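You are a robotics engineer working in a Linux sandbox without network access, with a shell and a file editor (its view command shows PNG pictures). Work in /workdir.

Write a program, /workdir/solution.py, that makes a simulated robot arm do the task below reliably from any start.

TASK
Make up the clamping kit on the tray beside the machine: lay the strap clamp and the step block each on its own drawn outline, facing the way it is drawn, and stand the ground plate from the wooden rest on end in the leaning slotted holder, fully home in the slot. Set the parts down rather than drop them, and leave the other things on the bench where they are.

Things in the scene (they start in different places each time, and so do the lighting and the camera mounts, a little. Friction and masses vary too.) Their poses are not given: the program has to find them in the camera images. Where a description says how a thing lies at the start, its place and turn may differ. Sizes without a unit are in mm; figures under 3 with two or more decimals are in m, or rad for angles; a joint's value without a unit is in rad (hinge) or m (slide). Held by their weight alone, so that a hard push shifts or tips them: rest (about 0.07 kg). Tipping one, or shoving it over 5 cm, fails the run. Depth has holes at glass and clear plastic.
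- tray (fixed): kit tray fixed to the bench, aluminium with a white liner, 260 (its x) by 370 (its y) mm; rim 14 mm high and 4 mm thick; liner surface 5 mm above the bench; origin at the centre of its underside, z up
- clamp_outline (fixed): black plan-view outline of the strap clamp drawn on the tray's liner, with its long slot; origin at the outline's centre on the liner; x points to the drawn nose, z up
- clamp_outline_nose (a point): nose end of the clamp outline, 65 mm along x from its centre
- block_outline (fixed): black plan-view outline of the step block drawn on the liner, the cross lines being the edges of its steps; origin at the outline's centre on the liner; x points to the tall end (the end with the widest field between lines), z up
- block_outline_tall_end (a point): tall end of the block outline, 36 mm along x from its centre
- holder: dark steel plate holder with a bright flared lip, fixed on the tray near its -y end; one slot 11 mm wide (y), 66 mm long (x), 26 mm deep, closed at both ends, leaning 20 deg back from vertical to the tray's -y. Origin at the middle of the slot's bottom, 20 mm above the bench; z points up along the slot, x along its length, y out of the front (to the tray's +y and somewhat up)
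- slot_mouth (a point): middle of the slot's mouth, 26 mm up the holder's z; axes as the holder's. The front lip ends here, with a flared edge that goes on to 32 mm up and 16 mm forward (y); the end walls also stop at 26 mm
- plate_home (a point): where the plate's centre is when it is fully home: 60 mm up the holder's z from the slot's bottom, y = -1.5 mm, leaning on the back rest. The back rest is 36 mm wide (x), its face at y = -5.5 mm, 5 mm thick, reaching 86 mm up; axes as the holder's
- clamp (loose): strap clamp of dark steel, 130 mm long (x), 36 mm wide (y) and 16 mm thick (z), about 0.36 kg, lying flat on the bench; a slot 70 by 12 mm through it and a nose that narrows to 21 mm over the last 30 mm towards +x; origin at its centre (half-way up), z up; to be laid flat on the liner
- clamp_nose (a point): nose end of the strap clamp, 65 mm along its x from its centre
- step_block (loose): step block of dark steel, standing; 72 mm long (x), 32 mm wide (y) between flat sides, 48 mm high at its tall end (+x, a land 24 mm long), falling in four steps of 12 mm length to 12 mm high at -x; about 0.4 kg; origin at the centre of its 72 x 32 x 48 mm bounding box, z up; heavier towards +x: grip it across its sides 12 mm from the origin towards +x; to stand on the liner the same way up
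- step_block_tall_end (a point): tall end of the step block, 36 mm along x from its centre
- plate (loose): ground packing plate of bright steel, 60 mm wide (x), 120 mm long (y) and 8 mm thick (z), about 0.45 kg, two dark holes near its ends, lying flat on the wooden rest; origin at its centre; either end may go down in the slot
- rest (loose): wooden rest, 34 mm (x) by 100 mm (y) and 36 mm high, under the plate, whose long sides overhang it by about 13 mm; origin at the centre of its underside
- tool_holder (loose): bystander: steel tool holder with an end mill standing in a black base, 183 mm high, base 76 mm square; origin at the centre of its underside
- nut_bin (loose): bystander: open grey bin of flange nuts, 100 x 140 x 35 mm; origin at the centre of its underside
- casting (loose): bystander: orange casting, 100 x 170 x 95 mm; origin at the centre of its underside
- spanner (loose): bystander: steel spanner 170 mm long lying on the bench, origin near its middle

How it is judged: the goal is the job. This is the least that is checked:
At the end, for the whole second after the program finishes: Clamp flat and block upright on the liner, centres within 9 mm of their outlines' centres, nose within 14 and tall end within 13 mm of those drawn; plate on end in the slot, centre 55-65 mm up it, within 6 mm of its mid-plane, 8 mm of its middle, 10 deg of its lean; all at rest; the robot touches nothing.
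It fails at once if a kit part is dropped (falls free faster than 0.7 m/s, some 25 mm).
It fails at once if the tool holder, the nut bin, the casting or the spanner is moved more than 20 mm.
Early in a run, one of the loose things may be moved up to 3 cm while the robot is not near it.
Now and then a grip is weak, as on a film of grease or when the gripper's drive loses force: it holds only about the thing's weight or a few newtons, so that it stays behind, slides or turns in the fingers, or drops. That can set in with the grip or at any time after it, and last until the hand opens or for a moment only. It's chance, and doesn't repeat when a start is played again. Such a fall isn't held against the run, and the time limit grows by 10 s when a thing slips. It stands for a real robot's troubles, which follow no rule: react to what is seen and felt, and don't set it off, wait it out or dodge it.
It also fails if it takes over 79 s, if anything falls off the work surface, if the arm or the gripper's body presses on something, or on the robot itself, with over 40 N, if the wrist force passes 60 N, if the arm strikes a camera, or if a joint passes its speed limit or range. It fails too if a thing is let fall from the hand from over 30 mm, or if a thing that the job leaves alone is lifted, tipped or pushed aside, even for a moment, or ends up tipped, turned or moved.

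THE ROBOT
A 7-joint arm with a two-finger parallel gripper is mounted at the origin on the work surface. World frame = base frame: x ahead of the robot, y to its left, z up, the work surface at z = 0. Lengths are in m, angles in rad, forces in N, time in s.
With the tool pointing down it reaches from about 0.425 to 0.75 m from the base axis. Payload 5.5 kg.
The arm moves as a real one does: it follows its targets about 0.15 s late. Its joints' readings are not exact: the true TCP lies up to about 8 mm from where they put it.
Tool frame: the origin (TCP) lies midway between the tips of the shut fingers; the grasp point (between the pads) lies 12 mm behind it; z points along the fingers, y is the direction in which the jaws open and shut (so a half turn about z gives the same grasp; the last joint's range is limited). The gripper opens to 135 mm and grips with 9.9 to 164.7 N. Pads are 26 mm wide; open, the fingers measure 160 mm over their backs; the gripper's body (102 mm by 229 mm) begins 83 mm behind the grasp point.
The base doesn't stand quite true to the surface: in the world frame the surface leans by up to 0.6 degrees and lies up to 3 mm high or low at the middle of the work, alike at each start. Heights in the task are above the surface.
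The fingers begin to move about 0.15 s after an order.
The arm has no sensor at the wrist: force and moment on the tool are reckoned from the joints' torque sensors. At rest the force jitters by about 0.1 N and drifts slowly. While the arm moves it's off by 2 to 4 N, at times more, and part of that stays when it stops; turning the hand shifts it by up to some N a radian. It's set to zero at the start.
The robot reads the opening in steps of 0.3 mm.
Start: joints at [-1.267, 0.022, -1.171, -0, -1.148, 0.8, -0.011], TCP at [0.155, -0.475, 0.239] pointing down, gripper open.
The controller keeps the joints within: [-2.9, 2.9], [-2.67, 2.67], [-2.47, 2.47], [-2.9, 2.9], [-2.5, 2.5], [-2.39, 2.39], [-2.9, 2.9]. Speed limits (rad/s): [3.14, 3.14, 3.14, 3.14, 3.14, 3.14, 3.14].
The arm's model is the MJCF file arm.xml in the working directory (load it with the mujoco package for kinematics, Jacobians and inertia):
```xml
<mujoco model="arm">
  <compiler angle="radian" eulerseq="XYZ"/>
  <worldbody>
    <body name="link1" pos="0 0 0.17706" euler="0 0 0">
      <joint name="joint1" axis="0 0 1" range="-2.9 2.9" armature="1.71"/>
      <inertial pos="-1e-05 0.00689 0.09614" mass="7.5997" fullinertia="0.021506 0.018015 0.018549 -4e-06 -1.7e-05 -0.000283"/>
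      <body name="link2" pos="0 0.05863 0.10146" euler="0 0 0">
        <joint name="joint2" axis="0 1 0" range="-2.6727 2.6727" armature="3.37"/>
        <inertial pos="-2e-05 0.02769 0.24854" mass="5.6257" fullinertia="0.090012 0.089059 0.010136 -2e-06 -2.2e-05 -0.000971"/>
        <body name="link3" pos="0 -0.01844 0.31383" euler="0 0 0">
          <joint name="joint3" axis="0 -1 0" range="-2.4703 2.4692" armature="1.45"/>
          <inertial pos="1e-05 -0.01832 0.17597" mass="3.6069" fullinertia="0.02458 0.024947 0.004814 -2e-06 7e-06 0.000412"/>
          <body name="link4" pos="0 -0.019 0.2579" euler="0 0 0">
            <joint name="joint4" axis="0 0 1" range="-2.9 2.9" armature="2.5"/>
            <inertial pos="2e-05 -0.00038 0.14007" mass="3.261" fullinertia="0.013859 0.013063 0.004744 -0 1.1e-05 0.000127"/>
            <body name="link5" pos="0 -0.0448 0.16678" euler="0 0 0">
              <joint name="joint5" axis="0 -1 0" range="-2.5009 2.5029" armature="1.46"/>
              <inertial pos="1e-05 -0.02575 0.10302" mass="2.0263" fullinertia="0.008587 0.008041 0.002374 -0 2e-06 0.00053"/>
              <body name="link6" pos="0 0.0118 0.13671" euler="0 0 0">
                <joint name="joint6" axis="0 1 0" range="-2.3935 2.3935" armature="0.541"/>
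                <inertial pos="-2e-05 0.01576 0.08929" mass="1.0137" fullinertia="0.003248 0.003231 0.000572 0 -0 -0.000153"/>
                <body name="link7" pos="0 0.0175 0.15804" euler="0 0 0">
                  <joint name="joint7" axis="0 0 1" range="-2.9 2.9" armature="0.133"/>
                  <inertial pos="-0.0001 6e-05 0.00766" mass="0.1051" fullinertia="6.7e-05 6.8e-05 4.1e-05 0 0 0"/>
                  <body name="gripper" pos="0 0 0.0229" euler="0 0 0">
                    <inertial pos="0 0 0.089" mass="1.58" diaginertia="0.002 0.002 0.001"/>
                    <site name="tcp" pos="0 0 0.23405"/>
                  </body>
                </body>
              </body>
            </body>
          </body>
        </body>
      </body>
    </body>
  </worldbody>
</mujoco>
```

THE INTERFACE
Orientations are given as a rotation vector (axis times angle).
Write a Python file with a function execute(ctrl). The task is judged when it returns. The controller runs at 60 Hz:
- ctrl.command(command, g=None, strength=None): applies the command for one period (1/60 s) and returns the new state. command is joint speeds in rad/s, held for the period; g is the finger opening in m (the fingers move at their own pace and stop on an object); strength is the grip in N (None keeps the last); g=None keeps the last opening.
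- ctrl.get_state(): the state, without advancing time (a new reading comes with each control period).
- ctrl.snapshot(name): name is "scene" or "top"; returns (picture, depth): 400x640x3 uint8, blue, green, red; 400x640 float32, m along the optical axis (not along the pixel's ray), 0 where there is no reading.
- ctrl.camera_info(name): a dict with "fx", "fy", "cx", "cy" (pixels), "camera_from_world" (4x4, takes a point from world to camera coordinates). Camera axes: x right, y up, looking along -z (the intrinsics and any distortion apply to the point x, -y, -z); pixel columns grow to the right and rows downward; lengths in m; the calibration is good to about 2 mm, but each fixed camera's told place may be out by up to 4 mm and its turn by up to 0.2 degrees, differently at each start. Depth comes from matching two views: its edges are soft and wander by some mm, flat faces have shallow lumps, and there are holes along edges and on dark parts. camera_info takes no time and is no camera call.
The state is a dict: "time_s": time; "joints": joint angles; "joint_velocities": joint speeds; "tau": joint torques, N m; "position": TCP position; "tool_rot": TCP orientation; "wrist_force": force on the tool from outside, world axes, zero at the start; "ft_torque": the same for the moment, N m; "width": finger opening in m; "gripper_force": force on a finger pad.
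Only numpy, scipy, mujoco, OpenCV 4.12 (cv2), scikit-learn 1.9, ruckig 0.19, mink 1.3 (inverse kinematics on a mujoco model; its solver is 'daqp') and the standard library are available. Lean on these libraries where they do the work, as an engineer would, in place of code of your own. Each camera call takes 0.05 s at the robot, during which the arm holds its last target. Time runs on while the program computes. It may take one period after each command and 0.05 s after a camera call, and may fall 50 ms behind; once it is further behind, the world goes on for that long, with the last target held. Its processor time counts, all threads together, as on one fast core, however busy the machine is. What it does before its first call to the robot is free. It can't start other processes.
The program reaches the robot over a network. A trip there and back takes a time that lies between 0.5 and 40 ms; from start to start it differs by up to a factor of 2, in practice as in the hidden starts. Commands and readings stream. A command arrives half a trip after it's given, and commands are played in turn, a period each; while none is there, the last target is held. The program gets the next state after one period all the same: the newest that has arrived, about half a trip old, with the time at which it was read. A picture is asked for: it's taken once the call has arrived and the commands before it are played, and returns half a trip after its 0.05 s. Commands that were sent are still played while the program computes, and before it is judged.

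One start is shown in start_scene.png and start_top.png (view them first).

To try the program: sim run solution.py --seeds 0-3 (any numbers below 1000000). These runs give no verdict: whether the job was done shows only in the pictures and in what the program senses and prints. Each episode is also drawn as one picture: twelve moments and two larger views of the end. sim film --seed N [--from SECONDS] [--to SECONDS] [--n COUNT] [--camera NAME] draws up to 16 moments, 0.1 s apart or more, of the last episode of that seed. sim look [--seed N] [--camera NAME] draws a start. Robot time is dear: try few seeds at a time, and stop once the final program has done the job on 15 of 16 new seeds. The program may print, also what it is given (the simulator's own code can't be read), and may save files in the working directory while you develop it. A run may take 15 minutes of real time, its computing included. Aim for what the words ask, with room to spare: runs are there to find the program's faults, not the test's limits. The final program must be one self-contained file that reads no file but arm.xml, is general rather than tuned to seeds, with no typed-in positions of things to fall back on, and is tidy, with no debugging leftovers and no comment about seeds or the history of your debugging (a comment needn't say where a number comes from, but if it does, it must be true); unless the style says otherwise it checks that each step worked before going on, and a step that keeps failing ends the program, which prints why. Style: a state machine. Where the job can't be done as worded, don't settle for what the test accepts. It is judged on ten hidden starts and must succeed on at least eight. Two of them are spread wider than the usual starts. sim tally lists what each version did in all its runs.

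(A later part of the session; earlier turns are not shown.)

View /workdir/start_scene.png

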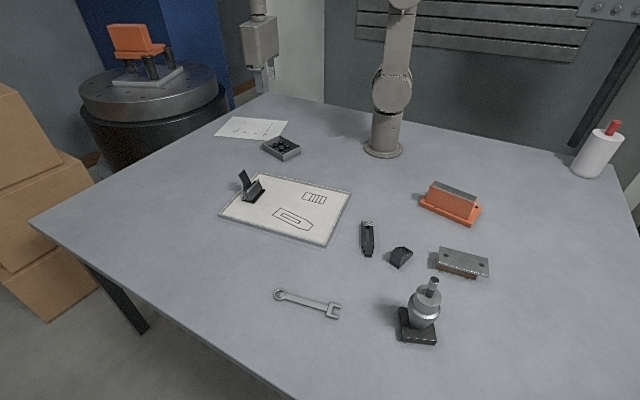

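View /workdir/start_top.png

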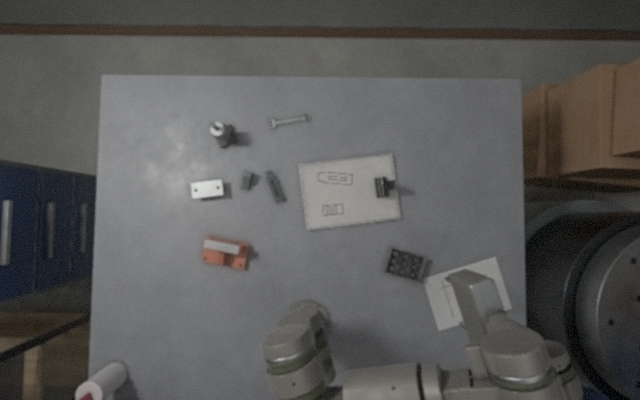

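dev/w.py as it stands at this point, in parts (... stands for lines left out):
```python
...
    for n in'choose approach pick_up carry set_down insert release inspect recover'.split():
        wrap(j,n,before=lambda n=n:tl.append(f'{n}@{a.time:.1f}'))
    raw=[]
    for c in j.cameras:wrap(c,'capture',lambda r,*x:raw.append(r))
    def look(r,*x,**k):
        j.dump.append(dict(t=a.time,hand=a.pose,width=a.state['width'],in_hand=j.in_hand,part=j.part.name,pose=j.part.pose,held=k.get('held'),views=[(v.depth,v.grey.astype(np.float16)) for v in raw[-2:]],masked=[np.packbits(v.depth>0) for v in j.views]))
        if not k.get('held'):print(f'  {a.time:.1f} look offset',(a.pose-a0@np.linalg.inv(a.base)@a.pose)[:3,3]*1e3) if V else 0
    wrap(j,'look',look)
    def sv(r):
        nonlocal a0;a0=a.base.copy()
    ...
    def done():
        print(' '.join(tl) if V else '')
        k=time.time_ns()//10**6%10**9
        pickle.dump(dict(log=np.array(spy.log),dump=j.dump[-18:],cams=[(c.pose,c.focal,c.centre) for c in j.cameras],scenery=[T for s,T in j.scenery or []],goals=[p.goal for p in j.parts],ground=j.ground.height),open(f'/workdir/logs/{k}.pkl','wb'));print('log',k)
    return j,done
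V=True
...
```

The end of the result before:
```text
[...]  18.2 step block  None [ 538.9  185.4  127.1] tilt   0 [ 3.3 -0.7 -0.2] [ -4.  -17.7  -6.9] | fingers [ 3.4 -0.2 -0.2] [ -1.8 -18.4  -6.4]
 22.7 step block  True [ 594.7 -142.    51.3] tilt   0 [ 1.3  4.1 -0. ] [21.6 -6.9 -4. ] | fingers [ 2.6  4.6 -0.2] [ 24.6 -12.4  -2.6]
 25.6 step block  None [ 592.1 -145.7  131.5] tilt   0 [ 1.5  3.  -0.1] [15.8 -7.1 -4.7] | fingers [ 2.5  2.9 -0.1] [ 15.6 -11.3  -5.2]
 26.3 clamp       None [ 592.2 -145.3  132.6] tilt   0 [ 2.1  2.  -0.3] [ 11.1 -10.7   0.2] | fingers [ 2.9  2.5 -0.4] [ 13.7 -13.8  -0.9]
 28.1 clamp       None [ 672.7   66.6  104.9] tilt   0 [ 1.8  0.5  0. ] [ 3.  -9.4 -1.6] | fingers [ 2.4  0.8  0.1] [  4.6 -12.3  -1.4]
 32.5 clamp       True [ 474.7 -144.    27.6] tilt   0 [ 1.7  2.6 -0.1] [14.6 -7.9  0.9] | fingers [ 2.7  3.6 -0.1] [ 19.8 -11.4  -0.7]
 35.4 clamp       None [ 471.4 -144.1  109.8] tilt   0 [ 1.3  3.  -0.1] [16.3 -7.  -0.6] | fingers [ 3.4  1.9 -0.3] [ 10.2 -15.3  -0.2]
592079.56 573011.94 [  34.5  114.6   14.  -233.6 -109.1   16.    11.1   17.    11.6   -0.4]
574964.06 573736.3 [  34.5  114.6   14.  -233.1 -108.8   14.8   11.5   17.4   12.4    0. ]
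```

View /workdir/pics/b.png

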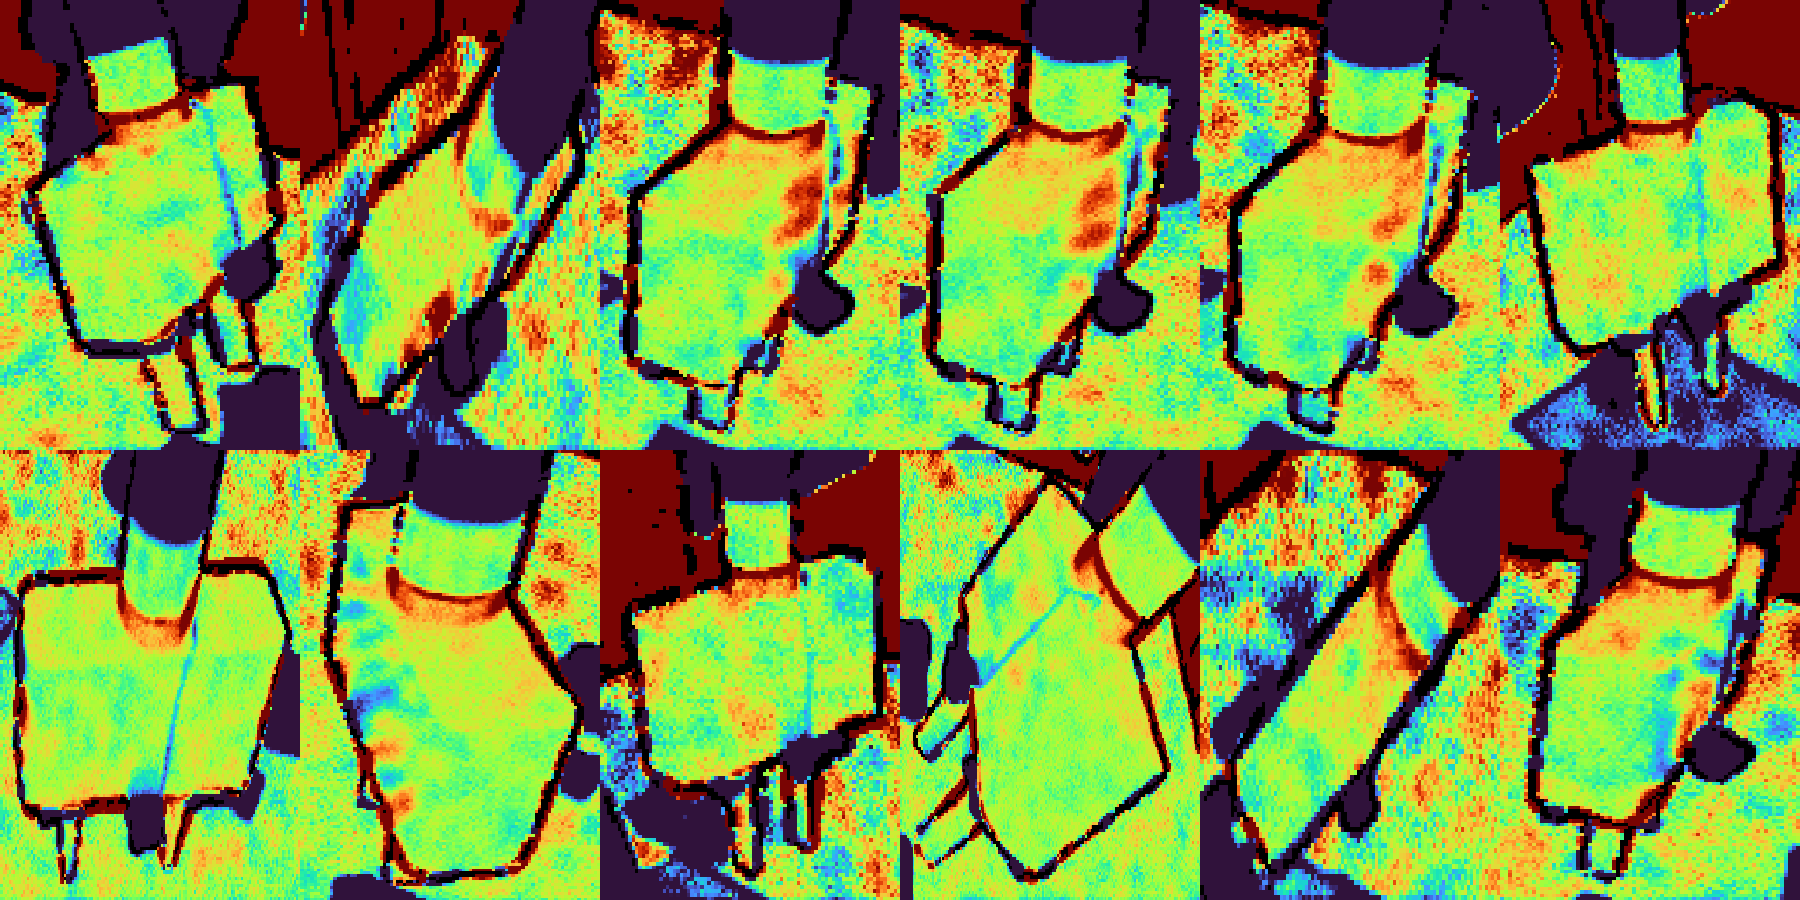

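```bash
cd /workdir; python3 - <<'E'
s=open('solution.py').read()
def rep(a,b):
    global s
    assert s.count(a)==1,a
    s=s.replace(a,b)
def between(a,b,new):
    global s
    i=s.index(a);j=s.index(b,i) if b else len(s)
    s=s[:i]+new+s[j:]
rep("prism(rounded_rectangle(34.5, 114.5, 13), (-234, -113))","prism(rounded_rectangle(34.5, 114.5, 14), (-234, -109))")
rep('''GRIP = 90.0               # N
''','''GRIP = 90.0               # N
LIGHT_GRIP = 30.0         # N; lets a plate that is caught in the holder find its own way
''')
rep('''HURRY = 58.0              # s; from then on a part that is on its outline is no longer touched up
''','''CLOSE_ENOUGH = 4.5 * MM   # a part further than this from its outline is touched up, if time allows
ON_OUTLINE = 7 * MM       # a part further off than this is not in place
PART_TIME = 13.0          # s, to fetch and place one part
TIME_LIMIT = 79.0         # s
''')
rep("IN_THE_JAWS = (8 * MM, 1.5 * MM, 8 * MM, 0, 15 * DEG, 0)","IN_THE_JAWS = (8 * MM, 2 * MM, 8 * MM, 0, 15 * DEG, 0)\nIN_THE_SLOT = (1.5 * MM, 1.5 * MM, 0.02, 3 * DEG, 0, 0)")
rep('''        """Slide and turn the posed solids to where they match best, heights being capped at `cap`."""''',
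'''        """Places where the posed solids, slid and turned, match; best first. Heights are capped."""''')
rep('''        _, angle, cell = min(matches)
        return frame((*(self.CORNER + np.array(cell) * self.CELL), 0), UP * angle * DEG) @ pose
''','''        return [frame((*(self.CORNER + np.array(cell) * self.CELL), 0), UP * angle * DEG) @ pose
                for _, angle, cell in sorted(matches)]
''')
rep('''class Obstacles:''','''def guesses_from_blob(points, solids, lies):
    """Poses in which the solids, lying one of the given ways, might show these points from above."""
    middle = points.mean(0)
    length, _, normal = np.linalg.svd(points - middle, full_matrices=False)[2]
    guesses = []
    for up in (UP, normal * np.sign(normal[2])):
        sideways = np.cross(up, length) / norm(np.cross(up, length))
        ground = frame(middle + up * np.percentile((points - middle) @ up, 85))
        ground[:3, :3] = np.c_[np.cross(sideways, up), sideways, up]
        for lie in lies:
            top = apply(lie, corners_of(solids))[:, 2].max()
            guesses += [ground @ frame(-top * UP, UP * angle * DEG) @ lie for angle in range(0, 360, 30)]
    return guesses


class Obstacles:''')
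rep("np.abs(local[:, :2]) < 0.16","np.abs(local[:, :2]) < 0.17")
rep(".min(initial=0.04)",".min(initial=0.05)")
between("    def close(self, width):","    def joint_path",'''    def close(self, width, strength):
        self.step(self.target, g=0.0, strength=strength)
        for _ in range(50):
            self.step(self.target)
            if self.state["gripper_force"] > 0.7 * strength or self.state["width"] < width - 6 * MM:
                break
        self.wait(0.1)
        if abs(self.state["width"] - width) > 4 * MM:
            raise Setback(f"the fingers closed to {self.state['width'] / MM:.0f} mm, not on the part")
        if self.state["gripper_force"] < 0.4 * strength:
            raise Setback("the grip is weak")
        self.held_width = width

''')
between("    def move(self, goal","            load = self.force - free",'''    def move(self, goal, speed, guard=22.0, via=None):
        """Short straight move; with `via`, the hand lines up on that pose's way to the goal early on."""
        start = self.aim
        via = start if via is None else via
        rotation = Rotation.from_matrix(goal[:3, :3] @ start[:3, :3].T).as_rotvec()
        lined_up = 1.0 if via is start else 0.45
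        self.follow([frame(start[:3, 3] + ease(u, 0, lined_up) * (via - start)[:3, 3] + ease(u) * (goal - via)[:3, 3],
                           ease(u, 0, lined_up) * rotation) @ frame(-start[:3, 3]) @ start
                     for u in np.linspace(0, 1, 17)], speed, guard)

    def creep(self, direction, distance, speed, threshold, free=None, give=0.0):
        """Feel along a direction; returns the force met, or None.

        `free` is the force reading out of contact (default: the present one). The hand yields to
        sideways forces at `give` m/s per N.
        """
        pose, joints = self.aim, self.target
        expected, free = joints.copy(), self.force if free is None else free.copy()
        start = pose[:3, 3].copy()
        self.first_touch = self.pose
        for _ in range(int((distance / speed + 0.8) / DT)):
''')
between("    def travel(self","        start, end = self.aim",'''    def travel(self, goal, bodies, points, speed, room=ROOM, pivot=(0, 0, 0), turns=((0, 1), (0.4, 1), (0, 0.6))):
        """Swing round the base to the goal along the lowest free arch.

        `pivot` is the point of the hand that follows the arch; `turns` lists the stretches of the
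        way during which the hand may turn, in order of preference.
        """
''')
rep('''        aside = np.cross(UP, b - a) / max(norm(b - a), 0.05)
''','''        a_polar, b_polar = (np.array([np.hypot(x, y), np.arctan2(y, x), z]) for x, y, z in (a, b))
''')
rep('''                position = a + s * (b - a) + 4 * s * (1 - s) * bow * aside
                position[2] += rise * ease(u, 0, 0.35) * ease(1 - u, 0, 0.35)
                poses.append(frame(position, UP * t * swing) @ frame(rotvec=t * tilt)
                             @ frame(-a) @ start)
''','''                radius, bearing, height = a_polar + s * (b_polar - a_polar)
                radius += bow * 4 * s * (1 - s)
                height += rise * ease(u, 0, 0.35) * ease(1 - u, 0, 0.35)
                poses.append(frame((radius * np.cos(bearing), radius * np.sin(bearing), height), UP * t * swing)
                             @ frame(rotvec=t * tilt) @ frame(-a) @ start)
''')
between("        wanted = np.minimum","        for shape in shapes",'''        first, last = np.minimum(clearance(bodies, (start, goal), points) - 3 * MM, room)
        wanted = np.interp(np.arange(33), (4, 11, 21, 28), (first, room, room, last))
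        shapes = sorted(itertools.product((0, 0.012, 0.03, 0.06, 0.1, 0.16, 0.21), (0, 0.07, -0.07), turns),
                        key=lambda shape: shape[0] + 0.4 * abs(shape[1]) + 0.01 * turns.index(shape[2]))
        best, least = None, ROOM - LEAST_ROOM
''')
between("@dataclass(eq=False)","def execute",'''@dataclass(eq=False)
class Part:
    name: str
    solids: list
    grips: list               # (jaw axis, grasp point in mm) in the part's frame, best first
    lies: list                # the ways it can come to lie
    twins: list               # turns that leave it looking the same
    stand: tuple = ()         # solids it lies on, which are fitted along with it
    pose: np.ndarray = None
    berth: np.ndarray = None  # where it last lay level, and can be put back
    goal: np.ndarray = None
    level: bool = True        # known to lie square on a level surface
    placed: bool = False
    setbacks: int = 0

    @property
    def size(self):
        return np.ptp(corners_of(self.solids), axis=0)

    def mismatch(self, a, b):
        """How far apart two poses of the part are at its ends."""
        ends = np.outer((1, -1), np.where(self.size == self.size.max(), self.size / 2, 0))
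        return norm(apply(a, ends) - apply(b, ends), axis=1).max()


@dataclass
class Grasp:
    hand: np.ndarray          # the hand's pose at the part
    hover: np.ndarray
    width: float
    opening: float
    twin: np.ndarray          # which way round the part is to be placed


PLATE_IN_SLOT = frame((0, 0, 60 * MM), X * -np.pi / 2)        # the plate's +y end is the lower one
PLATE_FOOT = 60 * MM * Y
SLOT_DEPTH = 26 * MM
ABOVE_SLOT = 44 * MM          # the plate's foot is well clear of the flared lip


class Job:
    """The state machine. Each state is a method that returns the next; a Setback leads to `recover`.

    survey -> choose -> approach -> pick_up -> carry -> set_down | insert -> release -> inspect
    -> choose ... -> final_check
    """

    def __init__(self, ctrl):
        same = np.eye(4)
        self.ctrl = ctrl
        self.arm = Arm(ctrl)
        self.clamp = Part("clamp", CLAMP, [(Y, (x, 0, 0)) for x in (0, -18, 18)], [same], [same])
        self.block = Part("step block", BLOCK, [(Y, (10, 0, 14)), (Y, (10, 0, -2)), (X, (0, 0, -3))],
                          [same, turn(X, np.pi / 2), turn(X, -np.pi / 2), turn(Y, np.pi / 2)], [same])
        self.plate = Part("plate", PLATE, [(X, (0, y, 0)) for y in (0, -15, 15, -30, 30)], [same],
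                          [same] + [turn(axis, np.pi) for axis in (X, Y, UP)], stand=tuple(REST))
        self.parts = [self.plate, self.clamp, self.block]
        self.part = self.grasp = self.in_hand = None
        self.cameras = self.views = self.bare_depth = None
        self.scenery = self.slot = self.obstacles = self.parking = None
        self.hand_seen = False
        self.failed_surveys = 0

    def run(self):
        state = self.survey
        try:
            while state is not None:
                try:
                    state = state()
                except Setback as setback:
                    state = self.after_setback(setback)
            print(f"Kit made up after {self.arm.time:.1f} s.")
        except Failure as failure:
            print(f"Stopped after {self.arm.time:.1f} s: {failure}.")

    def after_setback(self, setback):
        print(f"{self.arm.time:.1f} s, {self.part.name if self.part else 'survey'}: {setback}")
        if self.part is None:
            self.failed_surveys += 1
            if self.failed_surveys > MAX_SETBACKS:
                raise Failure(f"the survey keeps failing: {setback}")
            return self.survey
        self.part.setbacks += 1
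        if self.part.setbacks > MAX_SETBACKS:
            raise Failure(f"the {self.part.name} keeps failing: {setback}")
        return self.recover

    # -- states

    def survey(self):
        """Calibrate on the bench, and find the tray, the holder, the outlines and the parts."""
        self.cameras = [Camera(self.ctrl, "top"), Camera(self.ctrl, "scene")]
        views = [camera.capture(4) for camera in self.cameras]
        self.arm.base = np.mean([camera.level(view) for camera, view in zip(self.cameras, views)], axis=0)
        self.parking = self.arm.aim
        self.views = views = [view.without_robot(HAND_BULK + fingers(0.135), self.parking) for view in views]

        tray = HeightMap(views[0]).search(TRAY, np.eye(4), range(0, 180, 5), cap=8 * MM)[0]
        trays = [fit(TRAY, tray, [view], SLIDING) for view in views]
        for camera, seen in zip(self.cameras, trays):         # make the cameras agree on the tray
            camera.pose = frame(np.mean(trays, axis=0)[:3, 3] - seen[:3, 3]) @ camera.pose
        tray = fit(TRAY, trays[0], views, SLIDING)
        heights = HeightMap(views[0])

        holder = heights.search(HOLDER, turn(UP, np.arctan2(tray[1, 0], tray[0, 0])), (0, 180))[0]
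        if holder[:3, 0] @ tray[:3, 0] < 0:
            tray = tray @ turn(UP, np.pi)
        holder = fit(HOLDER, holder, views, SHIFTING, [(TRAY, tray)])
        if agreement(HOLDER, holder, views, [(TRAY, tray)]) < 0.6:
            raise Setback("the tray with the holder cannot be found")
        self.scenery = [(TRAY, tray), (HOLDER, holder)]
        self.slot = holder @ SLOT_ON_FOOT
        self.plate.goal = self.slot @ PLATE_IN_SLOT
        for part, outline in zip((self.clamp, self.block),
                                 find_drawings((CLAMP_DRAWING, BLOCK_DRAWING), views, tray)):
            part.goal = outline @ frame(UP * part.size[2] / 2)

        self.bare_depth = views[0].depth.copy()               # from above, without the kit
        for part in self.parts:
            part.pose = self.find_at_start(part, heights)
            self.bare_depth[self.cameras[0].silhouette(part.solids, part.pose, 3)] = 0
        self.obstacles = Obstacles(tray, self.cameras[0])
        self.obstacles.update(views)
        return self.choose

    def choose(self):
        """Take the plate first, then the part nearer its place; put off one that is hemmed in."""
        waiting = [part for part in self.parts if not part.placed]
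        if not waiting:
            return self.final_check
        for part in waiting:
            self.track(part)
        waiting.sort(key=lambda part: (part is not self.plate, norm((part.goal - part.pose)[:3, 3])))
        for room in (ROOM / 2, LEAST_ROOM):
            for self.part in waiting:
                self.grasp = self.plan_grasp(room)
                if self.grasp is not None:
                    return self.approach
        raise Setback("there is no room to grasp it")

    def approach(self):
        """Hover over the part and look again, since things may have been moved."""
        arm = self.arm
        for _ in range(3):
            arm.set_opening(self.grasp.opening)
            self.travel_empty(self.grasp.hover)
            self.look()
            if not self.track(self.part):
                raise Setback("it is no longer where it was")
            self.grasp = self.plan_grasp(LEAST_ROOM)
            if self.grasp is None:
                raise Setback("there is no room to grasp it")
            change = inv(arm.aim) @ self.grasp.hover
            if norm(change[:3, 3]) < 0.02 and Rotation.from_matrix(change[:3, :3]).magnitude() < 8 * DEG:
                return self.pick_up
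        raise Setback("it does not stay put")

    def pick_up(self):
        arm, part, grasp = self.arm, self.part, self.grasp
        arm.set_opening(grasp.opening)
        if self.tip_gap(grasp.hand, grasp.width) > 3 * MM:
            arm.move(grasp.hand, speed=0.15, guard=10.0, via=grasp.hover)
        else:                                                 # a thin part: feel for the surface under it
            arm.move(frame(7 * MM * UP) @ grasp.hand, speed=0.15, guard=10.0, via=grasp.hover)
            arm.settle()
            if arm.creep(-UP, 10 * MM, speed=0.012, threshold=4.0) is not None:
                arm.move(frame(1.5 * MM * UP) @ arm.aim, speed=0.05, guard=35.0)
        arm.settle()

        free, caught = arm.force, self.is_at_slot(part.pose)
        arm.close(grasp.width, LIGHT_GRIP if caught else GRIP)
        self.in_hand = inv(grasp.hand) @ part.pose @ inv(grasp.twin)
        self.in_hand[:3, 3] -= (inv(grasp.hand) @ arm.pose)[:3, 3] * (1, 0, 1)
        self.obstacles.points = self.obstacles.apart_from(part.solids, part.pose)
        if part.level:
            part.berth = part.pose
        if caught:
            self.draw_out(free, ABOVE_SLOT)
            arm.step(arm.target, strength=GRIP)
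        else:
            arm.move(frame(LIFT * UP) @ arm.aim, speed=0.1)
        arm.wait(0.25)
        arm.check_hold()
        if arm.state["gripper_force"] < 0.2 * GRIP:
            raise Setback("the grip is weak")
        return self.carry

    def carry(self):
        """Bring the part to just short of its place, and see how it now sits in the fingers."""
        part = self.part
        for _ in range(3):
            if self.placing_cost(part.goal @ inv(self.in_hand), slack=True) is None:
                raise Setback("it cannot be placed as it is held")
            if part is self.plate:
                self.travel_loaded(self.hand_at_slot(0, 10 * MM, ABOVE_SLOT), speed=0.4,
                                   pivot=apply(self.in_hand, PLATE_FOOT), turns=((0.3, 1), (0, 1), (0, 0.6)))
            else:
                self.travel_loaded(frame(18 * MM * UP) @ part.goal @ inv(self.in_hand), speed=0.32,
                                   pivot=self.in_hand[:3, 3])
            if not self.has_shifted():
                return self.insert if part is self.plate else self.set_down
        raise Setback("it keeps shifting in the fingers")

    def set_down(self):
        self.lower_onto(self.part.goal)
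        if self.height_over(self.part.goal) > 6 * MM:
            self.has_shifted()
            if self.height_over(self.part.goal) > 6 * MM:
                raise Setback("something is in the way on the outline")
        return self.release

    def insert(self):
        """Feel for the back rest, then slide down it; if the plate catches on an end wall, try beside."""
        arm = self.arm
        _, front, up = self.slot[:3, :3].T
        arm.move(self.hand_at_slot(0, 4.5 * MM, 40 * MM), speed=0.06, guard=10.0)
        arm.settle()
        free = arm.force
        if arm.creep(-front, 10 * MM, speed=0.01, threshold=4.0) is None:
            y = -0.5 * MM
        else:
            y = self.plate_foot(arm.first_touch)[1] + 1.2 * MM
        x, z, side = 0.0, 39 * MM, 0
        for shift in np.array([4, -4, 8, -8, 0, 0]) * MM:
            arm.move(self.hand_at_slot(x, y, z), speed=0.06, guard=20.0)
            arm.wait(0.15)
            force, moment = arm.force, np.array(arm.state["ft_torque"])
            arm.creep(-up, z + 5 * MM, speed=0.02, threshold=6.0, free=free, give=1 * MM)
            side = side or self.side_to_try(arm.force - force, arm.state["ft_torque"] - moment)
            shifted = self.has_shifted(may_turn=False)
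            if self.plate_foot(arm.pose)[2] < 8 * MM:
                return self.release
            x, y, z = side * shift, self.plate_foot(arm.pose)[1], SLOT_DEPTH + 8 * MM
            self.draw_out(free, ABOVE_SLOT if shifted else z)
            if shifted:
                raise Setback("it slid in the fingers instead of entering the slot")
        raise Setback("it does not enter the slot")

    def release(self):
        part = self.part
        part.pose, part.stand, part.level = self.arm.pose @ self.in_hand, (), False
        self.let_go()
        return self.inspect

    def inspect(self):
        part = self.part
        self.look()
        self.locate(part)
        spare = TIME_LIMIT - self.arm.time - PART_TIME * sum(not other.placed for other in self.parts)
        part.placed = self.is_in_place(part, CLOSE_ENOUGH if spare > 10 and part.setbacks < 2 else ON_OUTLINE)
        if not part.placed:
            raise Setback("it did not come to rest in its place")
        return self.choose

    def final_check(self):
        """From out of the way, see that nothing has been knocked out of place since it was put there."""
        if self.arm.time > TIME_LIMIT - 7:
            return None
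        self.look_from_parking()
        for self.part in self.parts:
            self.part.placed = False
            self.locate(self.part)
            if not self.is_in_place(self.part, ON_OUTLINE):
                raise Setback("it is out of place")
            self.part.placed = True
        return None

    def recover(self):
        """Put back whatever is held, withdraw, and find the part again."""
        arm, part = self.arm, self.part
        if arm.held_width is not None:
            self.put_back()
        elif arm.pose[2, 3] < 1.5 * HOVER:
            self.let_go()
        part.level = False
        self.look()
        self.locate(part)
        part.placed = self.is_in_place(part, CLOSE_ENOUGH if part.setbacks < 2 else ON_OUTLINE)
        return self.choose

    # -- seeing

    def look(self, held=False):
        """Take pictures; correct the arm's pose by where they show the hand; update the obstacles."""
        arm = self.arm
        arm.settle()
        views = [camera.capture(3 if camera.name == "scene" else 2) for camera in self.cameras]
        arm.step(arm.target)
        hand = arm.pose
        seen = fit(HAND_SEEN, hand, views, HAND_ERROR)
        if norm((seen - hand)[:3, 3]) < 0.025 and agreement(HAND_SEEN, seen, views, ()) > 0.5:
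            arm.base = frame((seen - hand)[:3, 3]) @ arm.base
            hand, self.hand_seen = seen, True
        if not self.hand_seen:
            raise Setback("the cameras do not show the hand")
        if held:
            self.views = [view.without_robot(HAND_BULK[:2], hand) for view in views]
        else:
            self.views = [view.without_robot(HAND_BULK + fingers(arm.state["width"]), hand) for view in views]
            self.obstacles.update(self.views)

    def look_from_parking(self):
        if norm((self.arm.aim - self.parking)[:3, 3]) > 0.03:
            self.travel_empty(self.parking)
        self.look()

    def has_shifted(self, may_turn=True):
        """Look at the held part and update how it sits in the hand; True if that has changed much."""
        self.look(held=True)
        self.arm.check_hold()
        hand, solids = self.arm.pose, self.part.solids
        jaws, expected = hand @ frame(-PAD * UP), hand @ self.in_hand
        scenery = self.scenery + [(fingers(self.grasp.width), hand)]
        sliding = IN_THE_JAWS[:3] + (0, 0, 0)
        spread = IN_THE_JAWS if may_turn else sliding
        slid = fit(solids, expected, self.views, sliding, scenery, jaws)
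        guesses = [frame(-UP * drop * MM) @ jaws @ turn(Y, angle * DEG) @ inv(jaws) @ expected
                   for drop in range(-16, 41, 8) for angle in (range(-72, 73, 12) if may_turn else [0])]
        guess = best_guesses(solids, guesses, self.views, scenery)[0]
        pose = best_guesses(solids, [slid, fit(solids, guess, self.views, spread, scenery, jaws)],
                            self.views, scenery)[0]
        if agreement(solids, pose, self.views, scenery) < 0.5:
            return False
        if self.part.mismatch(pose, slid) < 7 * MM:
            pose = slid
        shifted = self.part.mismatch(pose, expected) > 7 * MM
        if shifted:
            print(f"{self.arm.time:.1f} s, {self.part.name}: it has shifted in the fingers")
        if shifted or self.part is not self.plate:
            self.in_hand = inv(hand) @ pose
        return shifted

    def find_at_start(self, part, heights):
        solids = [*part.solids, *part.stand]
        lying = frame(-UP * corners_of(solids)[:, 2].min())
        for guess in heights.search(solids, lying, range(0, 360, 12))[:6]:
            pose = best_guesses(solids, [fit(solids, guess @ turn(UP, flip), self.views, SLIDING, self.scenery)
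                                         for flip in (0, np.pi)], self.views, self.scenery)[0]
            if agreement(part.solids, pose, self.views, self.scenery) > SEEN:
                return pose
        raise Setback(f"the {part.name} cannot be found")

    def track(self, part):
        """Follow a resting part that may have been moved some 3 cm; False if it is not seen there."""
        solids, spread = [*part.solids, *part.stand], SLIDING if part.level else TUMBLING
        ticks = np.linspace(-0.03, 0.03, 7)
        guess = best_guesses(solids, [frame((x, y, 0)) @ part.pose for x in ticks for y in ticks],
                             self.views, self.scenery)[0]
        pose = best_guesses(solids, [fit(solids, start, self.views, spread, self.scenery)
                                     for start in (part.pose, guess)], self.views, self.scenery)[0]
        if agreement(part.solids, pose, self.views, self.scenery) < SEEN:
            return False
        if part.mismatch(pose, part.pose) > 5 * MM:
            self.obstacles.points = self.obstacles.apart_from(part.solids, part.pose)
            self.obstacles.update(self.views)
            part.pose = pose
        return True

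    def locate(self, part):
        """Find a part that has been let go of, wherever and however it has come to lie."""
        if part is self.plate and self.is_seen_in_slot():
            return
        if not self.track(part):
            self.look_from_parking()
            if part is self.plate and self.is_seen_in_slot():
                return
            part.pose, part.stand = self.find_stray(part), ()
        part.pose = fit([*part.solids, *part.stand], part.pose, self.views, TUMBLING, self.scenery)
        self.square_up(part)

    def is_seen_in_slot(self):
        plate = self.plate
        guesses = [frame(self.slot[:3, 2] * z * MM) @ plate.goal for z in (0, 9, 18, 27)]
        pose = fit(PLATE, best_guesses(PLATE, guesses, self.views, self.scenery)[0], self.views,
                   IN_THE_SLOT, self.scenery, self.slot)
        if agreement(PLATE, pose, self.views, self.scenery) < SEEN:
            return False
        plate.pose, plate.stand, plate.level = pose, (), False
        return True

    def square_up(self, part):
        """If the part lies level on the bench, the liner or its old berth, use that to refine its pose."""
        part.level = False
        for lie in part.lies + part.twins[1:]:
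            pose = part.pose @ inv(lie)
            if angle_between(pose[:3, 2], UP) > 6 * DEG:
                continue
            heights = [self.obstacles.floor(pose[:3, 3]) - apply(lie, corners_of(part.solids))[:, 2].min()]
            heights += [part.berth[2, 3]] if part.stand and part.berth is not None else []
            height = min(heights, key=lambda h: abs(h - pose[2, 3]))
            if abs(height - pose[2, 3]) < 3.5 * MM:
                pose = frame((*pose[:2, 3], height), UP * np.arctan2(pose[1, 0], pose[0, 0])) @ lie
                part.pose = fit([*part.solids, *part.stand], pose, self.views, SLIDING, self.scenery)
                part.level = True
                return

    def find_stray(self, part):
        """Look for the part among the things that were not there at the start."""
        top = self.views[0]
        known = self.scenery + [(other.solids, other.pose) for other in self.parts if other is not part]
        whole = Patch(top, np.array([(x, y, 0) for x in (0, 1.1) for y in (-0.8, 0.8)]), known)
        accounted = np.zeros_like(top.depth)
        accounted[whole.window] = whole.render([], np.eye(4))
        accounted = np.where(self.bare_depth > 0, np.minimum(accounted, self.bare_depth), accounted)
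        cloud = top.cloud()
        new = (top.depth > 0) & on_work_area(cloud) & (accounted - cv2.medianBlur(top.depth, 3) > 4.5 * MM)
        labels, _ = ndimage.label(ndimage.binary_opening(new, np.ones((3, 3))))
        sizes = np.bincount(labels.ravel())[1:]
        found = []
        for label in np.argsort(-sizes)[:4]:
            blob = ndimage.binary_erosion(labels == label + 1)
            if blob.sum() < 15:
                continue
            guesses = best_guesses(part.solids, guesses_from_blob(cloud[blob], part.solids, part.lies),
                                   self.views, known, count=4)
            pose = best_guesses(part.solids, [fit(part.solids, guess, self.views, TUMBLING, known)
                                              for guess in guesses], self.views, known)[0]
            found.append((agreement(part.solids, pose, self.views, known), pose))
        score, pose = max(found, key=lambda candidate: candidate[0], default=(0, None))
        if score < SEEN:
            raise Setback("it cannot be found")
        return pose

    def is_in_place(self, part, tolerance):
        if part is self.plate:
            x, y, z = apply(inv(self.slot), part.pose[:3, 3])
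            return (abs(x) < 6 * MM and abs(y) < 5.5 * MM and abs(z - 60 * MM) < 4.5 * MM
                    and abs(part.pose[:3, 1] @ self.slot[:3, 2]) > np.cos(7 * DEG))
        return (part.level and part.pose[2, 2] > 0.9 and norm((part.pose - part.goal)[:3, 3]) < tolerance
                and part.mismatch(part.pose, part.goal) < 1.5 * tolerance)

    # -- handling

    def travel_empty(self, goal):
        opening = max(self.grasp.opening if self.grasp else 0, self.arm.state["width"])
        self.arm.travel(goal, hand_bodies(opening), self.obstacles.points, speed=0.65, room=3 * ROOM)

    def travel_loaded(self, goal, **options):
        self.arm.travel(goal, hand_bodies(self.grasp.width) + [(self.part.solids, self.in_hand)],
                        np.vstack([self.obstacles.points, self.obstacles.rim]), **options)

    def height_over(self, place):
        return (self.arm.pose @ self.in_hand - place)[2, 3]

    def lower_onto(self, place):
        arm = self.arm
        arm.move(frame(10 * MM * UP) @ place @ inv(self.in_hand), speed=0.06, guard=10.0)
        arm.settle()
        arm.creep(-UP, 18 * MM, speed=0.015, threshold=4.5)

    def let_go(self):
        arm = self.arm
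        if self.grasp is not None and arm.state["width"] > 10 * MM:
            arm.open(self.grasp.opening)
        arm.move(arm.aim @ frame(-HOVER * UP), speed=0.25, guard=35.0)

    def put_back(self):
        part = self.part
        if part.berth is None:
            raise Failure(f"there is nowhere to put the {part.name} back")
        if self.is_at_slot(self.arm.pose @ self.in_hand):
            self.draw_out(None, ABOVE_SLOT)
        self.has_shifted()
        places = [part.berth @ twin for twin in part.twins]
        place = min(places, key=lambda place: (place @ inv(self.in_hand))[2, 2]
                    + 0.5 * (self.arm.solve(place @ inv(self.in_hand)) is None) + 0.01 * norm(place[:3, :3] - (self.arm.pose @ self.in_hand)[:3, :3]))
        self.travel_loaded(frame(LIFT * UP) @ place @ inv(self.in_hand), speed=0.32, pivot=self.in_hand[:3, 3])
        self.lower_onto(place)
        part.pose = part.berth
        self.let_go()

    def is_at_slot(self, pose):
        """Whether the part in hand is the plate, and with this pose stands in or on the slot."""
        return (self.part is self.plate and abs(pose[2, 1]) > 0.8
                and norm((pose - self.plate.goal)[:3, 3]) < ABOVE_SLOT)

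    def draw_out(self, free, height):
        """Raise the plate along the slot until its foot is at the height."""
        foot = self.plate_foot(self.arm.pose)
        if foot[2] < height and self.arm.creep(self.slot[:3, 2], height - foot[2], speed=0.03, threshold=20.0,
                                               free=free, give=1 * MM) is not None:
            raise Setback("it is stuck in the slot")

    def plate_foot(self, hand):
        """The middle of the held plate's lower end, in the slot's frame."""
        return apply(inv(self.slot) @ hand @ self.in_hand, PLATE_FOOT)

    def hand_at_slot(self, x, y, z):
        """Hand pose with the plate's foot there; the plate is held a little upright, so its foot leads."""
        return self.slot @ frame((x, y, z), X * -3 * DEG) @ PLATE_IN_SLOT @ inv(self.in_hand)

    def side_to_try(self, force, moment):
        """Which way along the slot leads off the end wall that this load (at the flange) comes from."""
        hand = self.arm.pose
        lever = apply(hand @ self.in_hand, PLATE_FOOT) - apply(hand, -0.25 * UP)
        return 1 if (moment - np.cross(lever, force)) @ self.slot[:3, 1] > 0 else -1

    def tip_gap(self, hand, width):
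        """Height of the lowest corner of the fingertips over the bench or the liner."""
        tips = apply(hand, np.array([(x, y, 0) for x in (13 * MM, -13 * MM) for y in (width / 2, -width / 2)]))
        return (tips[:, 2] - self.obstacles.floor(tips)).min()

    def placing_cost(self, hand, slack=False):
        """How awkward this hand pose is with the part in its place; None if it will not do."""
        if self.part is self.plate:
            local = inv(self.slot) @ hand
            lean = np.arctan2(-local[1, 2], -local[2, 2]) - LEAN              # of the hand, to the front
            if not 0 < lean < 73 * DEG or local[2, 3] < (46 if slack else 50) * MM:
                return None
            return 2 * abs(lean - 45 * DEG) + 0.3 * (hand[2, 0] < 0)
        lean = angle_between(hand[:3, 2], -UP)
        if lean > 56 * DEG or self.tip_gap(hand, 0) < (-4 if slack else 2) * MM:
            return None
        return lean ** 2 + 0.5 * lean

    def grasp_options(self):
        """(cost, hand pose, width, twin) of each way to hold the part that also suits its place."""
        part = self.part
        for rank, (axis, point) in enumerate(part.grips):
            across = part.pose[:3, :3] @ axis
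            if abs(across[2]) > 0.6:
                continue
            width = part.size @ axis
            down = across * across[2] - UP
            down /= norm(down)
            for sign, tilt in itertools.product((1, -1), np.arange(-55, 56, 5) * DEG):
                hand = frame(apply(part.pose, np.array(point) * MM))
                hand[:3, :3] = np.c_[np.cross(sign * across, down), sign * across, down]
                hand = hand @ turn(Y, tilt) @ frame(PAD * UP)
                raised = max(0, min(4 * MM, part.size[2] / 4) - self.tip_gap(hand, width))
                hand[2, 3] += raised
                for twin in part.twins:
                    cost = self.placing_cost(part.goal @ twin @ inv(part.pose) @ hand)
                    if cost is not None:
                        yield cost + (2 if raised else 0.5) * abs(tilt) + 0.25 * rank, hand, width, twin

    def plan_grasp(self, least_room):
        """The best grasp that the arm can reach at both ends and that has room at both, or None."""
        arm, part = self.arm, self.part
        points = self.obstacles.apart_from(part.solids, part.pose)
        at_goal = points[norm(points - part.goal[:3, 3], axis=1) < 0.3]
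        if part is self.plate:
            at_goal = at_goal[box_distance(apply(inv(self.scenery[1][1]), at_goal), HOLDER) > 15 * MM]
        if clearance([(part.solids, np.eye(4))], [part.goal], at_goal)[0] < 0:
            return None
        points = np.vstack([points, self.obstacles.rim])
        points = points[norm(points - part.pose[:3, 3], axis=1) < 0.4]
        best, lowest = None, np.inf
        for cost, hand, width, twin in sorted(self.grasp_options(), key=lambda option: option[0]):
            if cost >= lowest:
                break
            hover = hand @ frame(-HOVER * UP)
            way_in = [hand @ frame(-UP * s * HOVER) for s in (0, 0.3, 0.65, 1)] + [frame(LIFT * UP) @ hand]
            placed = part.goal @ twin @ inv(part.pose) @ hand
            opening = width + 30 * MM
            room = clearance(hand_bodies(opening), way_in, points).min()
            if room < ROOM / 2:
                opening = width + 18 * MM
                room = clearance(hand_bodies(opening), way_in, points).min()
                cost += 0.3
            room = min(room, clearance(hand_bodies(opening), [placed], at_goal)[0])
            cost += 2 * max(0, 1 - room / ROOM)
            if room < least_room or cost >= lowest:
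                continue
            joints = [arm.solve(pose) for pose in (hand, hover, placed)]
            if any(q is None for q in joints):
                continue
            cost += 0.15 * abs(joints[1][6] - arm.target[6]) + 0.15 * abs(joints[2][6] - joints[0][6])
            if cost < lowest:
                best, lowest = Grasp(hand, hover, width, opening, twin), cost
        return best


''')
rep('''        self.seen = view.depth[low[1]:high[1], low[0]:high[0]]
''','''        self.window = np.s_[low[1]:high[1], low[0]:high[0]]
        self.seen = view.depth[self.window]
''')
rep('''def agreement(''','''SEEN = 0.72               # agreement from which a fit is believed


def agreement(''')
rep('''        places = [part.berth @ twin for twin in part.twins]
        place = min(places, key=lambda place: (place @ inv(self.in_hand))[2, 2]
                    + 0.5 * (self.arm.solve(place @ inv(self.in_hand)) is None) + 0.01 * norm(place[:3, :3] - (self.arm.pose @ self.in_hand)[:3, :3]))
''','''        places = [part.berth @ inv(self.grasp.twin)] + [part.berth @ twin for twin in part.twins]
        place = next((place for place in places if (place @ inv(self.in_hand))[2, 2] < -0.5
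                      and self.arm.solve(place @ inv(self.in_hand)) is not None), None)
        if place is None:
            raise Failure(f"the {part.name} cannot be put back as it is held")
''')
open('solution.py','w').write(s)

s=open('dev/w.py').read()
i=s.index("    f0=S.fit");j=s.index("    def done")
s=s[:i]+'''    h0=j.has_shifted
    def hs(**k):
        b=j.in_hand.copy();r=h0(**k);print(f'  {a.time:.1f} held {j.part.name}',(j.in_hand-b)[:3,3]*1e3,rv(j.in_hand@inv(b))) if V or r else 0;return r
    j.has_shifted=hs
    def cp(r,p,tol):
        d=inv(p.goal)@p.pose;print(f'  {a.time:.1f} in place {r} {p.name}',d[:3,3]*1e3,rv(d),'level',p.level,'agree %.2f'%agreement(p.solids,p.pose,j.views,j.scenery))
    wrap(j,'is_in_place',cp)
    t0=j.track
    def tr(p):
        b=p.pose.copy();r=t0(p)
        if not r or not np.allclose(b,p.pose):print(f'  {a.time:.1f} track {p.name}',r,(p.pose-b)[:3,3]*1e3,rv(p.pose@inv(b)))
        return r
    j.track=tr
    wrap(j,'find_stray',lambda r,p:print(f'  {a.time:.1f} stray',r[:3,3]*1e3,rv(r),agreement(p.solids,r,j.views,j.scenery)))
    wrap(j,'side_to_try',lambda r,f,m:print('    side',r,f,m*100) if j.plate_foot(a.pose)[2]>.008 else 0)
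    wrap(j,'pick_up',before=lambda:print(f'  {a.time:.1f} pick {j.part.name}',j.grasp.hand[:3,3]*1e3,'tilt %.0f open %.0f'%(angle_between(j.grasp.hand[:3,2],-UP)/DEG,j.grasp.opening*1e3)))
'''+s[j:]
s=s.replace(",ground=j.ground.height","").replace("V=True","V=False").replace("if V else 0\n    wrap(j,'look'","if V else 0\n    wrap(j,'look'").replace("j.dump[-18:]","j.dump[-16:]")
s=s.replace("    raw=[]\n    for c in j.cameras:wrap(c,'capture',lambda r,*x:raw.append(r))\n","    raw=[];wrap(Camera,'capture',lambda r,*x:raw.append(r))\n")
open('dev/w.py','w').write(s)
E
OMP_NUM_THREADS=1 python3 dev/off.py 2>&1| sed 's/np.float64//g;s/array//g' | cut -c1-170 | head -48
```

```text
0 t 0.45 3950 holder [   0.  -124.1   20. ] 0.92 [(([61.1, 73.3]), (96.1)), (([-58.2,  72.7]), (-103.0))]
    plate [383.3 377.5] 4.0 agree 0.96 t 0.22 (([383.1, 380.6,  28.4]), (15.0), (0.26), 90, ([13.9, 35.1]))
    clamp [440.4 216.5] 70.3 agree 0.95 t 0.08 (([440.4, 216.5,   4. ]), (0.0), (0.0), 66, ([34.6, 50. ]))
    step block [534.5 109.8] -88.1 agree 0.96 t 0.09 (([534.8,  99.8,  26. ]), (0.0), (0.0), 62, ([50., 50.]))
1 t 0.47 4111 holder [   0.7 -123.7   20. ] 0.91 [(([61. , 41.7]), (88.1)), (([-62.3,  54.8]), (-88.8))]
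    plate [533.2 412.7] 12.0 agree 0.92 t 0.08 (([532.1, 417.7,  29.1]), (25.0), (0.41), 90, ([50., 50.]))
    clamp [566. 205.] 17.7 agree 0.93 t 0.08 (([566., 205.,   4.]), (0.0), (0.0), 66, ([50., 50.]))
    step block [381.7 213. ] -27.3 agree 0.98 t 0.07 (([390.6, 208.4,  26. ]), (0.0), (0.0), 62, ([50., 50.]))
2 t 0.45 4042 holder [  -0.8 -124.6   20. ] 0.92 [(([57.9, 63.3]), (78.7)), (([-60.6,  65.7]), (-99.2))]
    plate [446.3 284.6] 171.7 agree 0.95 t 0.06 (([447. , 289.6,  29.1]), (25.0), (0.42), 90, ([16.9, 41.9]))
    clamp [557.5 111.3] 89.7 agree 0.96 t 0.06 (([557.5, 111.3,   4. ]), (0.0), (0.0), 66, ([50., 50.]))
    step block [670.1 200.6] -55.1 agree 0.96 t 0.10 (([675.8, 192.4,  26. ]), (0.0), (0.0), 62, ([50., 50.]))
3 t 0.48 3919 holder [   1.  -123.2   20. ] 0.91 [(([62.8, 45.2]), (81.5)), (([-64.8,  55.6]), (-89.3))]
    plate [581.5 364.6] -171.1 agree 0.92 t 0.51 (([580. , 374.4,  29.1]), (25.0), (-0.42), 90, ([16.4, 50. ]))
    clamp [597.6 232. ] 31.3 agree 0.93 t 0.07 (([597.6, 232. ,   4. ]), (0.0), (0.0), 66, ([28.7, 50. ]))
    step block [481.5 157.9] -90.6 agree 0.97 t 0.11 (([481.4, 147.9,  26. ]), (0.0), (0.0), 62, ([38., 50.]))
4 t 0.44 3939 holder [   1.6 -124.6   20. ] 0.93 [(([63.6, 59.8]), (82.2)), (([-60.7,  52.9]), (-90.1))]
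    plate [452.4 418.1] 179.4 agree 0.96 t 0.14 (([452.4, 421.2,  28.4]), (15.0), (0.26), 90, ([15., 49.]))
    clamp [489.3 229.3] 77.4 agree 0.95 t 0.38 (([486. , 214.7,   7.4]), (15.0), (0.25), 66, ([17.8, 50. ]))
    step block [626.  94.] -19.2 agree 0.96 t 0.07 (([635.4,  90.7,  26. ]), (0.0), (0.0), 62, ([20.5, 50. ]))
5 t 0.44 3943 holder [   0.8 -123.7   20. ] 0.88 [(([-65.9,  53.8]), (78.6)), (([55.3, 75.2]), (-96.9))]
    plate [454.4 331. ] -172.8 agree 0.91 t 0.18 (([454. , 334. ,  28.4]), (15.0), (0.26), 90, ([16., 50.]))
    clamp [654.5  81. ] 41.3 agree 0.99 t 0.06 (([654.5,  81. ,   4. ]), (0.0), (0.0), 66, ([50., 50.]))
    step block [533.  193.3] -40.6 agree 0.94 t 0.09 (([540.6, 186.8,  26. ]), (0.0), (0.0), 62, ([50., 50.]))
6 t 0.46 3994 holder [  -0.5 -125.3   20. ] 0.89 [(([-56.5,  62.2]), (85.9)), (([62.2, 44.4]), (-80.8))]
    plate [458.6 317.2] 5.8 agree 0.93 t 0.13 (([458.2, 321.3,  28.7]), (20.0), (0.34), 90, ([14.8, 46.9]))
    clamp [605.   63.7] -4.6 agree 0.94 t 0.07 (([605. ,  63.7,   4. ]), (0.0), (0.0), 66, ([32.4, 50. ]))
    step block [637.7 237.1] -26.0 agree 0.97 t 0.22 (([649.5, 231.3,  26.4]), (15.0), (-0.11), 62, ([15.5, 50. ]))
7 t 0.45 4147 holder [   1.1 -125.4   20. ] 0.9 [(([63.9, 55.9]), (98.5)), (([-62.7,  70.4]), (-95.8))]
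    plate [506.6 369.6] -12.3 agree 0.92 t 0.10 (([507.5, 373.6,  28.7]), (20.0), (0.33), 90, ([17.1, 50. ]))
    clamp [441.1  95.9] 63.7 agree 0.95 t 0.07 (([441.1,  95.9,   4. ]), (0.0), (0.0), 66, ([42., 50.]))
    step block [589.6 119.3] -79.3 agree 0.96 t 0.09 (([591.5, 109.5,  26. ]), (0.0), (0.0), 62, ([50., 50.]))
8 t 0.45 4128 holder [   1.2 -123.8   20. ] 0.89 [(([-57.3,  54.2]), (87.4)), (([56.3, 57.1]), (-95.8))]
    plate [439.7 395. ] 167.9 agree 0.90 t 0.14 (([440.3, 398. ,  28.4]), (15.0), (0.25), 90, ([16.1, 50. ]))
    clamp [477.8 194.6] 25.1 agree 0.92 t 0.08 (([477.8, 194.6,   4. ]), (0.0), (0.0), 66, ([39.1, 50. ]))
    step block [678.6  42.2] -22.1 agree 0.90 t 0.08 (([687.9,  38.5,  26. ]), (0.0), (0.0), 62, ([50., 50.]))
9 t 0.45 3941 holder [  -0.1 -123.7   20. ] 0.92 [(([-58.5,  72.6]), (101.0)), (([55.7, 55.5]), (-101.3))]
    plate [471.  306.3] -165.9 agree 0.92 t 0.09 (([469.8, 311.3,  29.1]), (25.0), (0.41), 90, ([19.4, 50. ]))
    clamp [549.1 197.6] 45.5 agree 0.94 t 0.08 (([549.1, 197.6,   4. ]), (0.0), (0.0), 66, ([22.6, 50. ]))
    step block [532.8  57.8] -57.5 agree 0.94 t 0.06 (([538.2,  49.4,  26. ]), (0.0), (0.0), 62, ([50., 50.]))
10 t 0.46 3984 holder [  -0.8 -124.1   20. ] 0.94 [(([59.8, 73.7]), (99.0)), (([-61. ,  45.4]), (-94.4))]
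    plate [444.  401.3] -1.4 agree 0.92 t 0.17 (([444.1, 404.4,  28.4]), (15.0), (0.26), 90, ([14.5, 47.4]))
    clamp [553.8 233.3] 38.1 agree 0.93 t 0.08 (([553.8, 233.3,   4. ]), (0.0), (0.0), 66, ([24.9, 50. ]))
    step block [639.9 187.6] -56.9 agree 0.95 t 0.10 (([645.4, 179.2,  26. ]), (0.0), (0.0), 62, ([50., 50.]))
11 t 0.45 3842 holder [  -0.  -124.6   20. ] 0.94 [(([-64.3,  73.1]), (80.6)), (([64.9, 62.4]), (-90.1))]
    plate [409.1 221.8] -2.0 agree 0.95 t 0.11 (([409.3, 226.9,  29.1]), (25.0), (0.42), 90, ([37.1, 50. ]))
    clamp [415.9  82.3] 40.2 agree 0.97 t 0.08 (([415.9,  82.3,   4. ]), (0.0), (0.0), 66, ([39.9, 50. ]))
    step block [630.4  59. ] -11.3 agree 0.99 t 0.06 (([640.2,  57. ,  26. ]), (0.0), (0.0), 62, ([50., 50.]))
```

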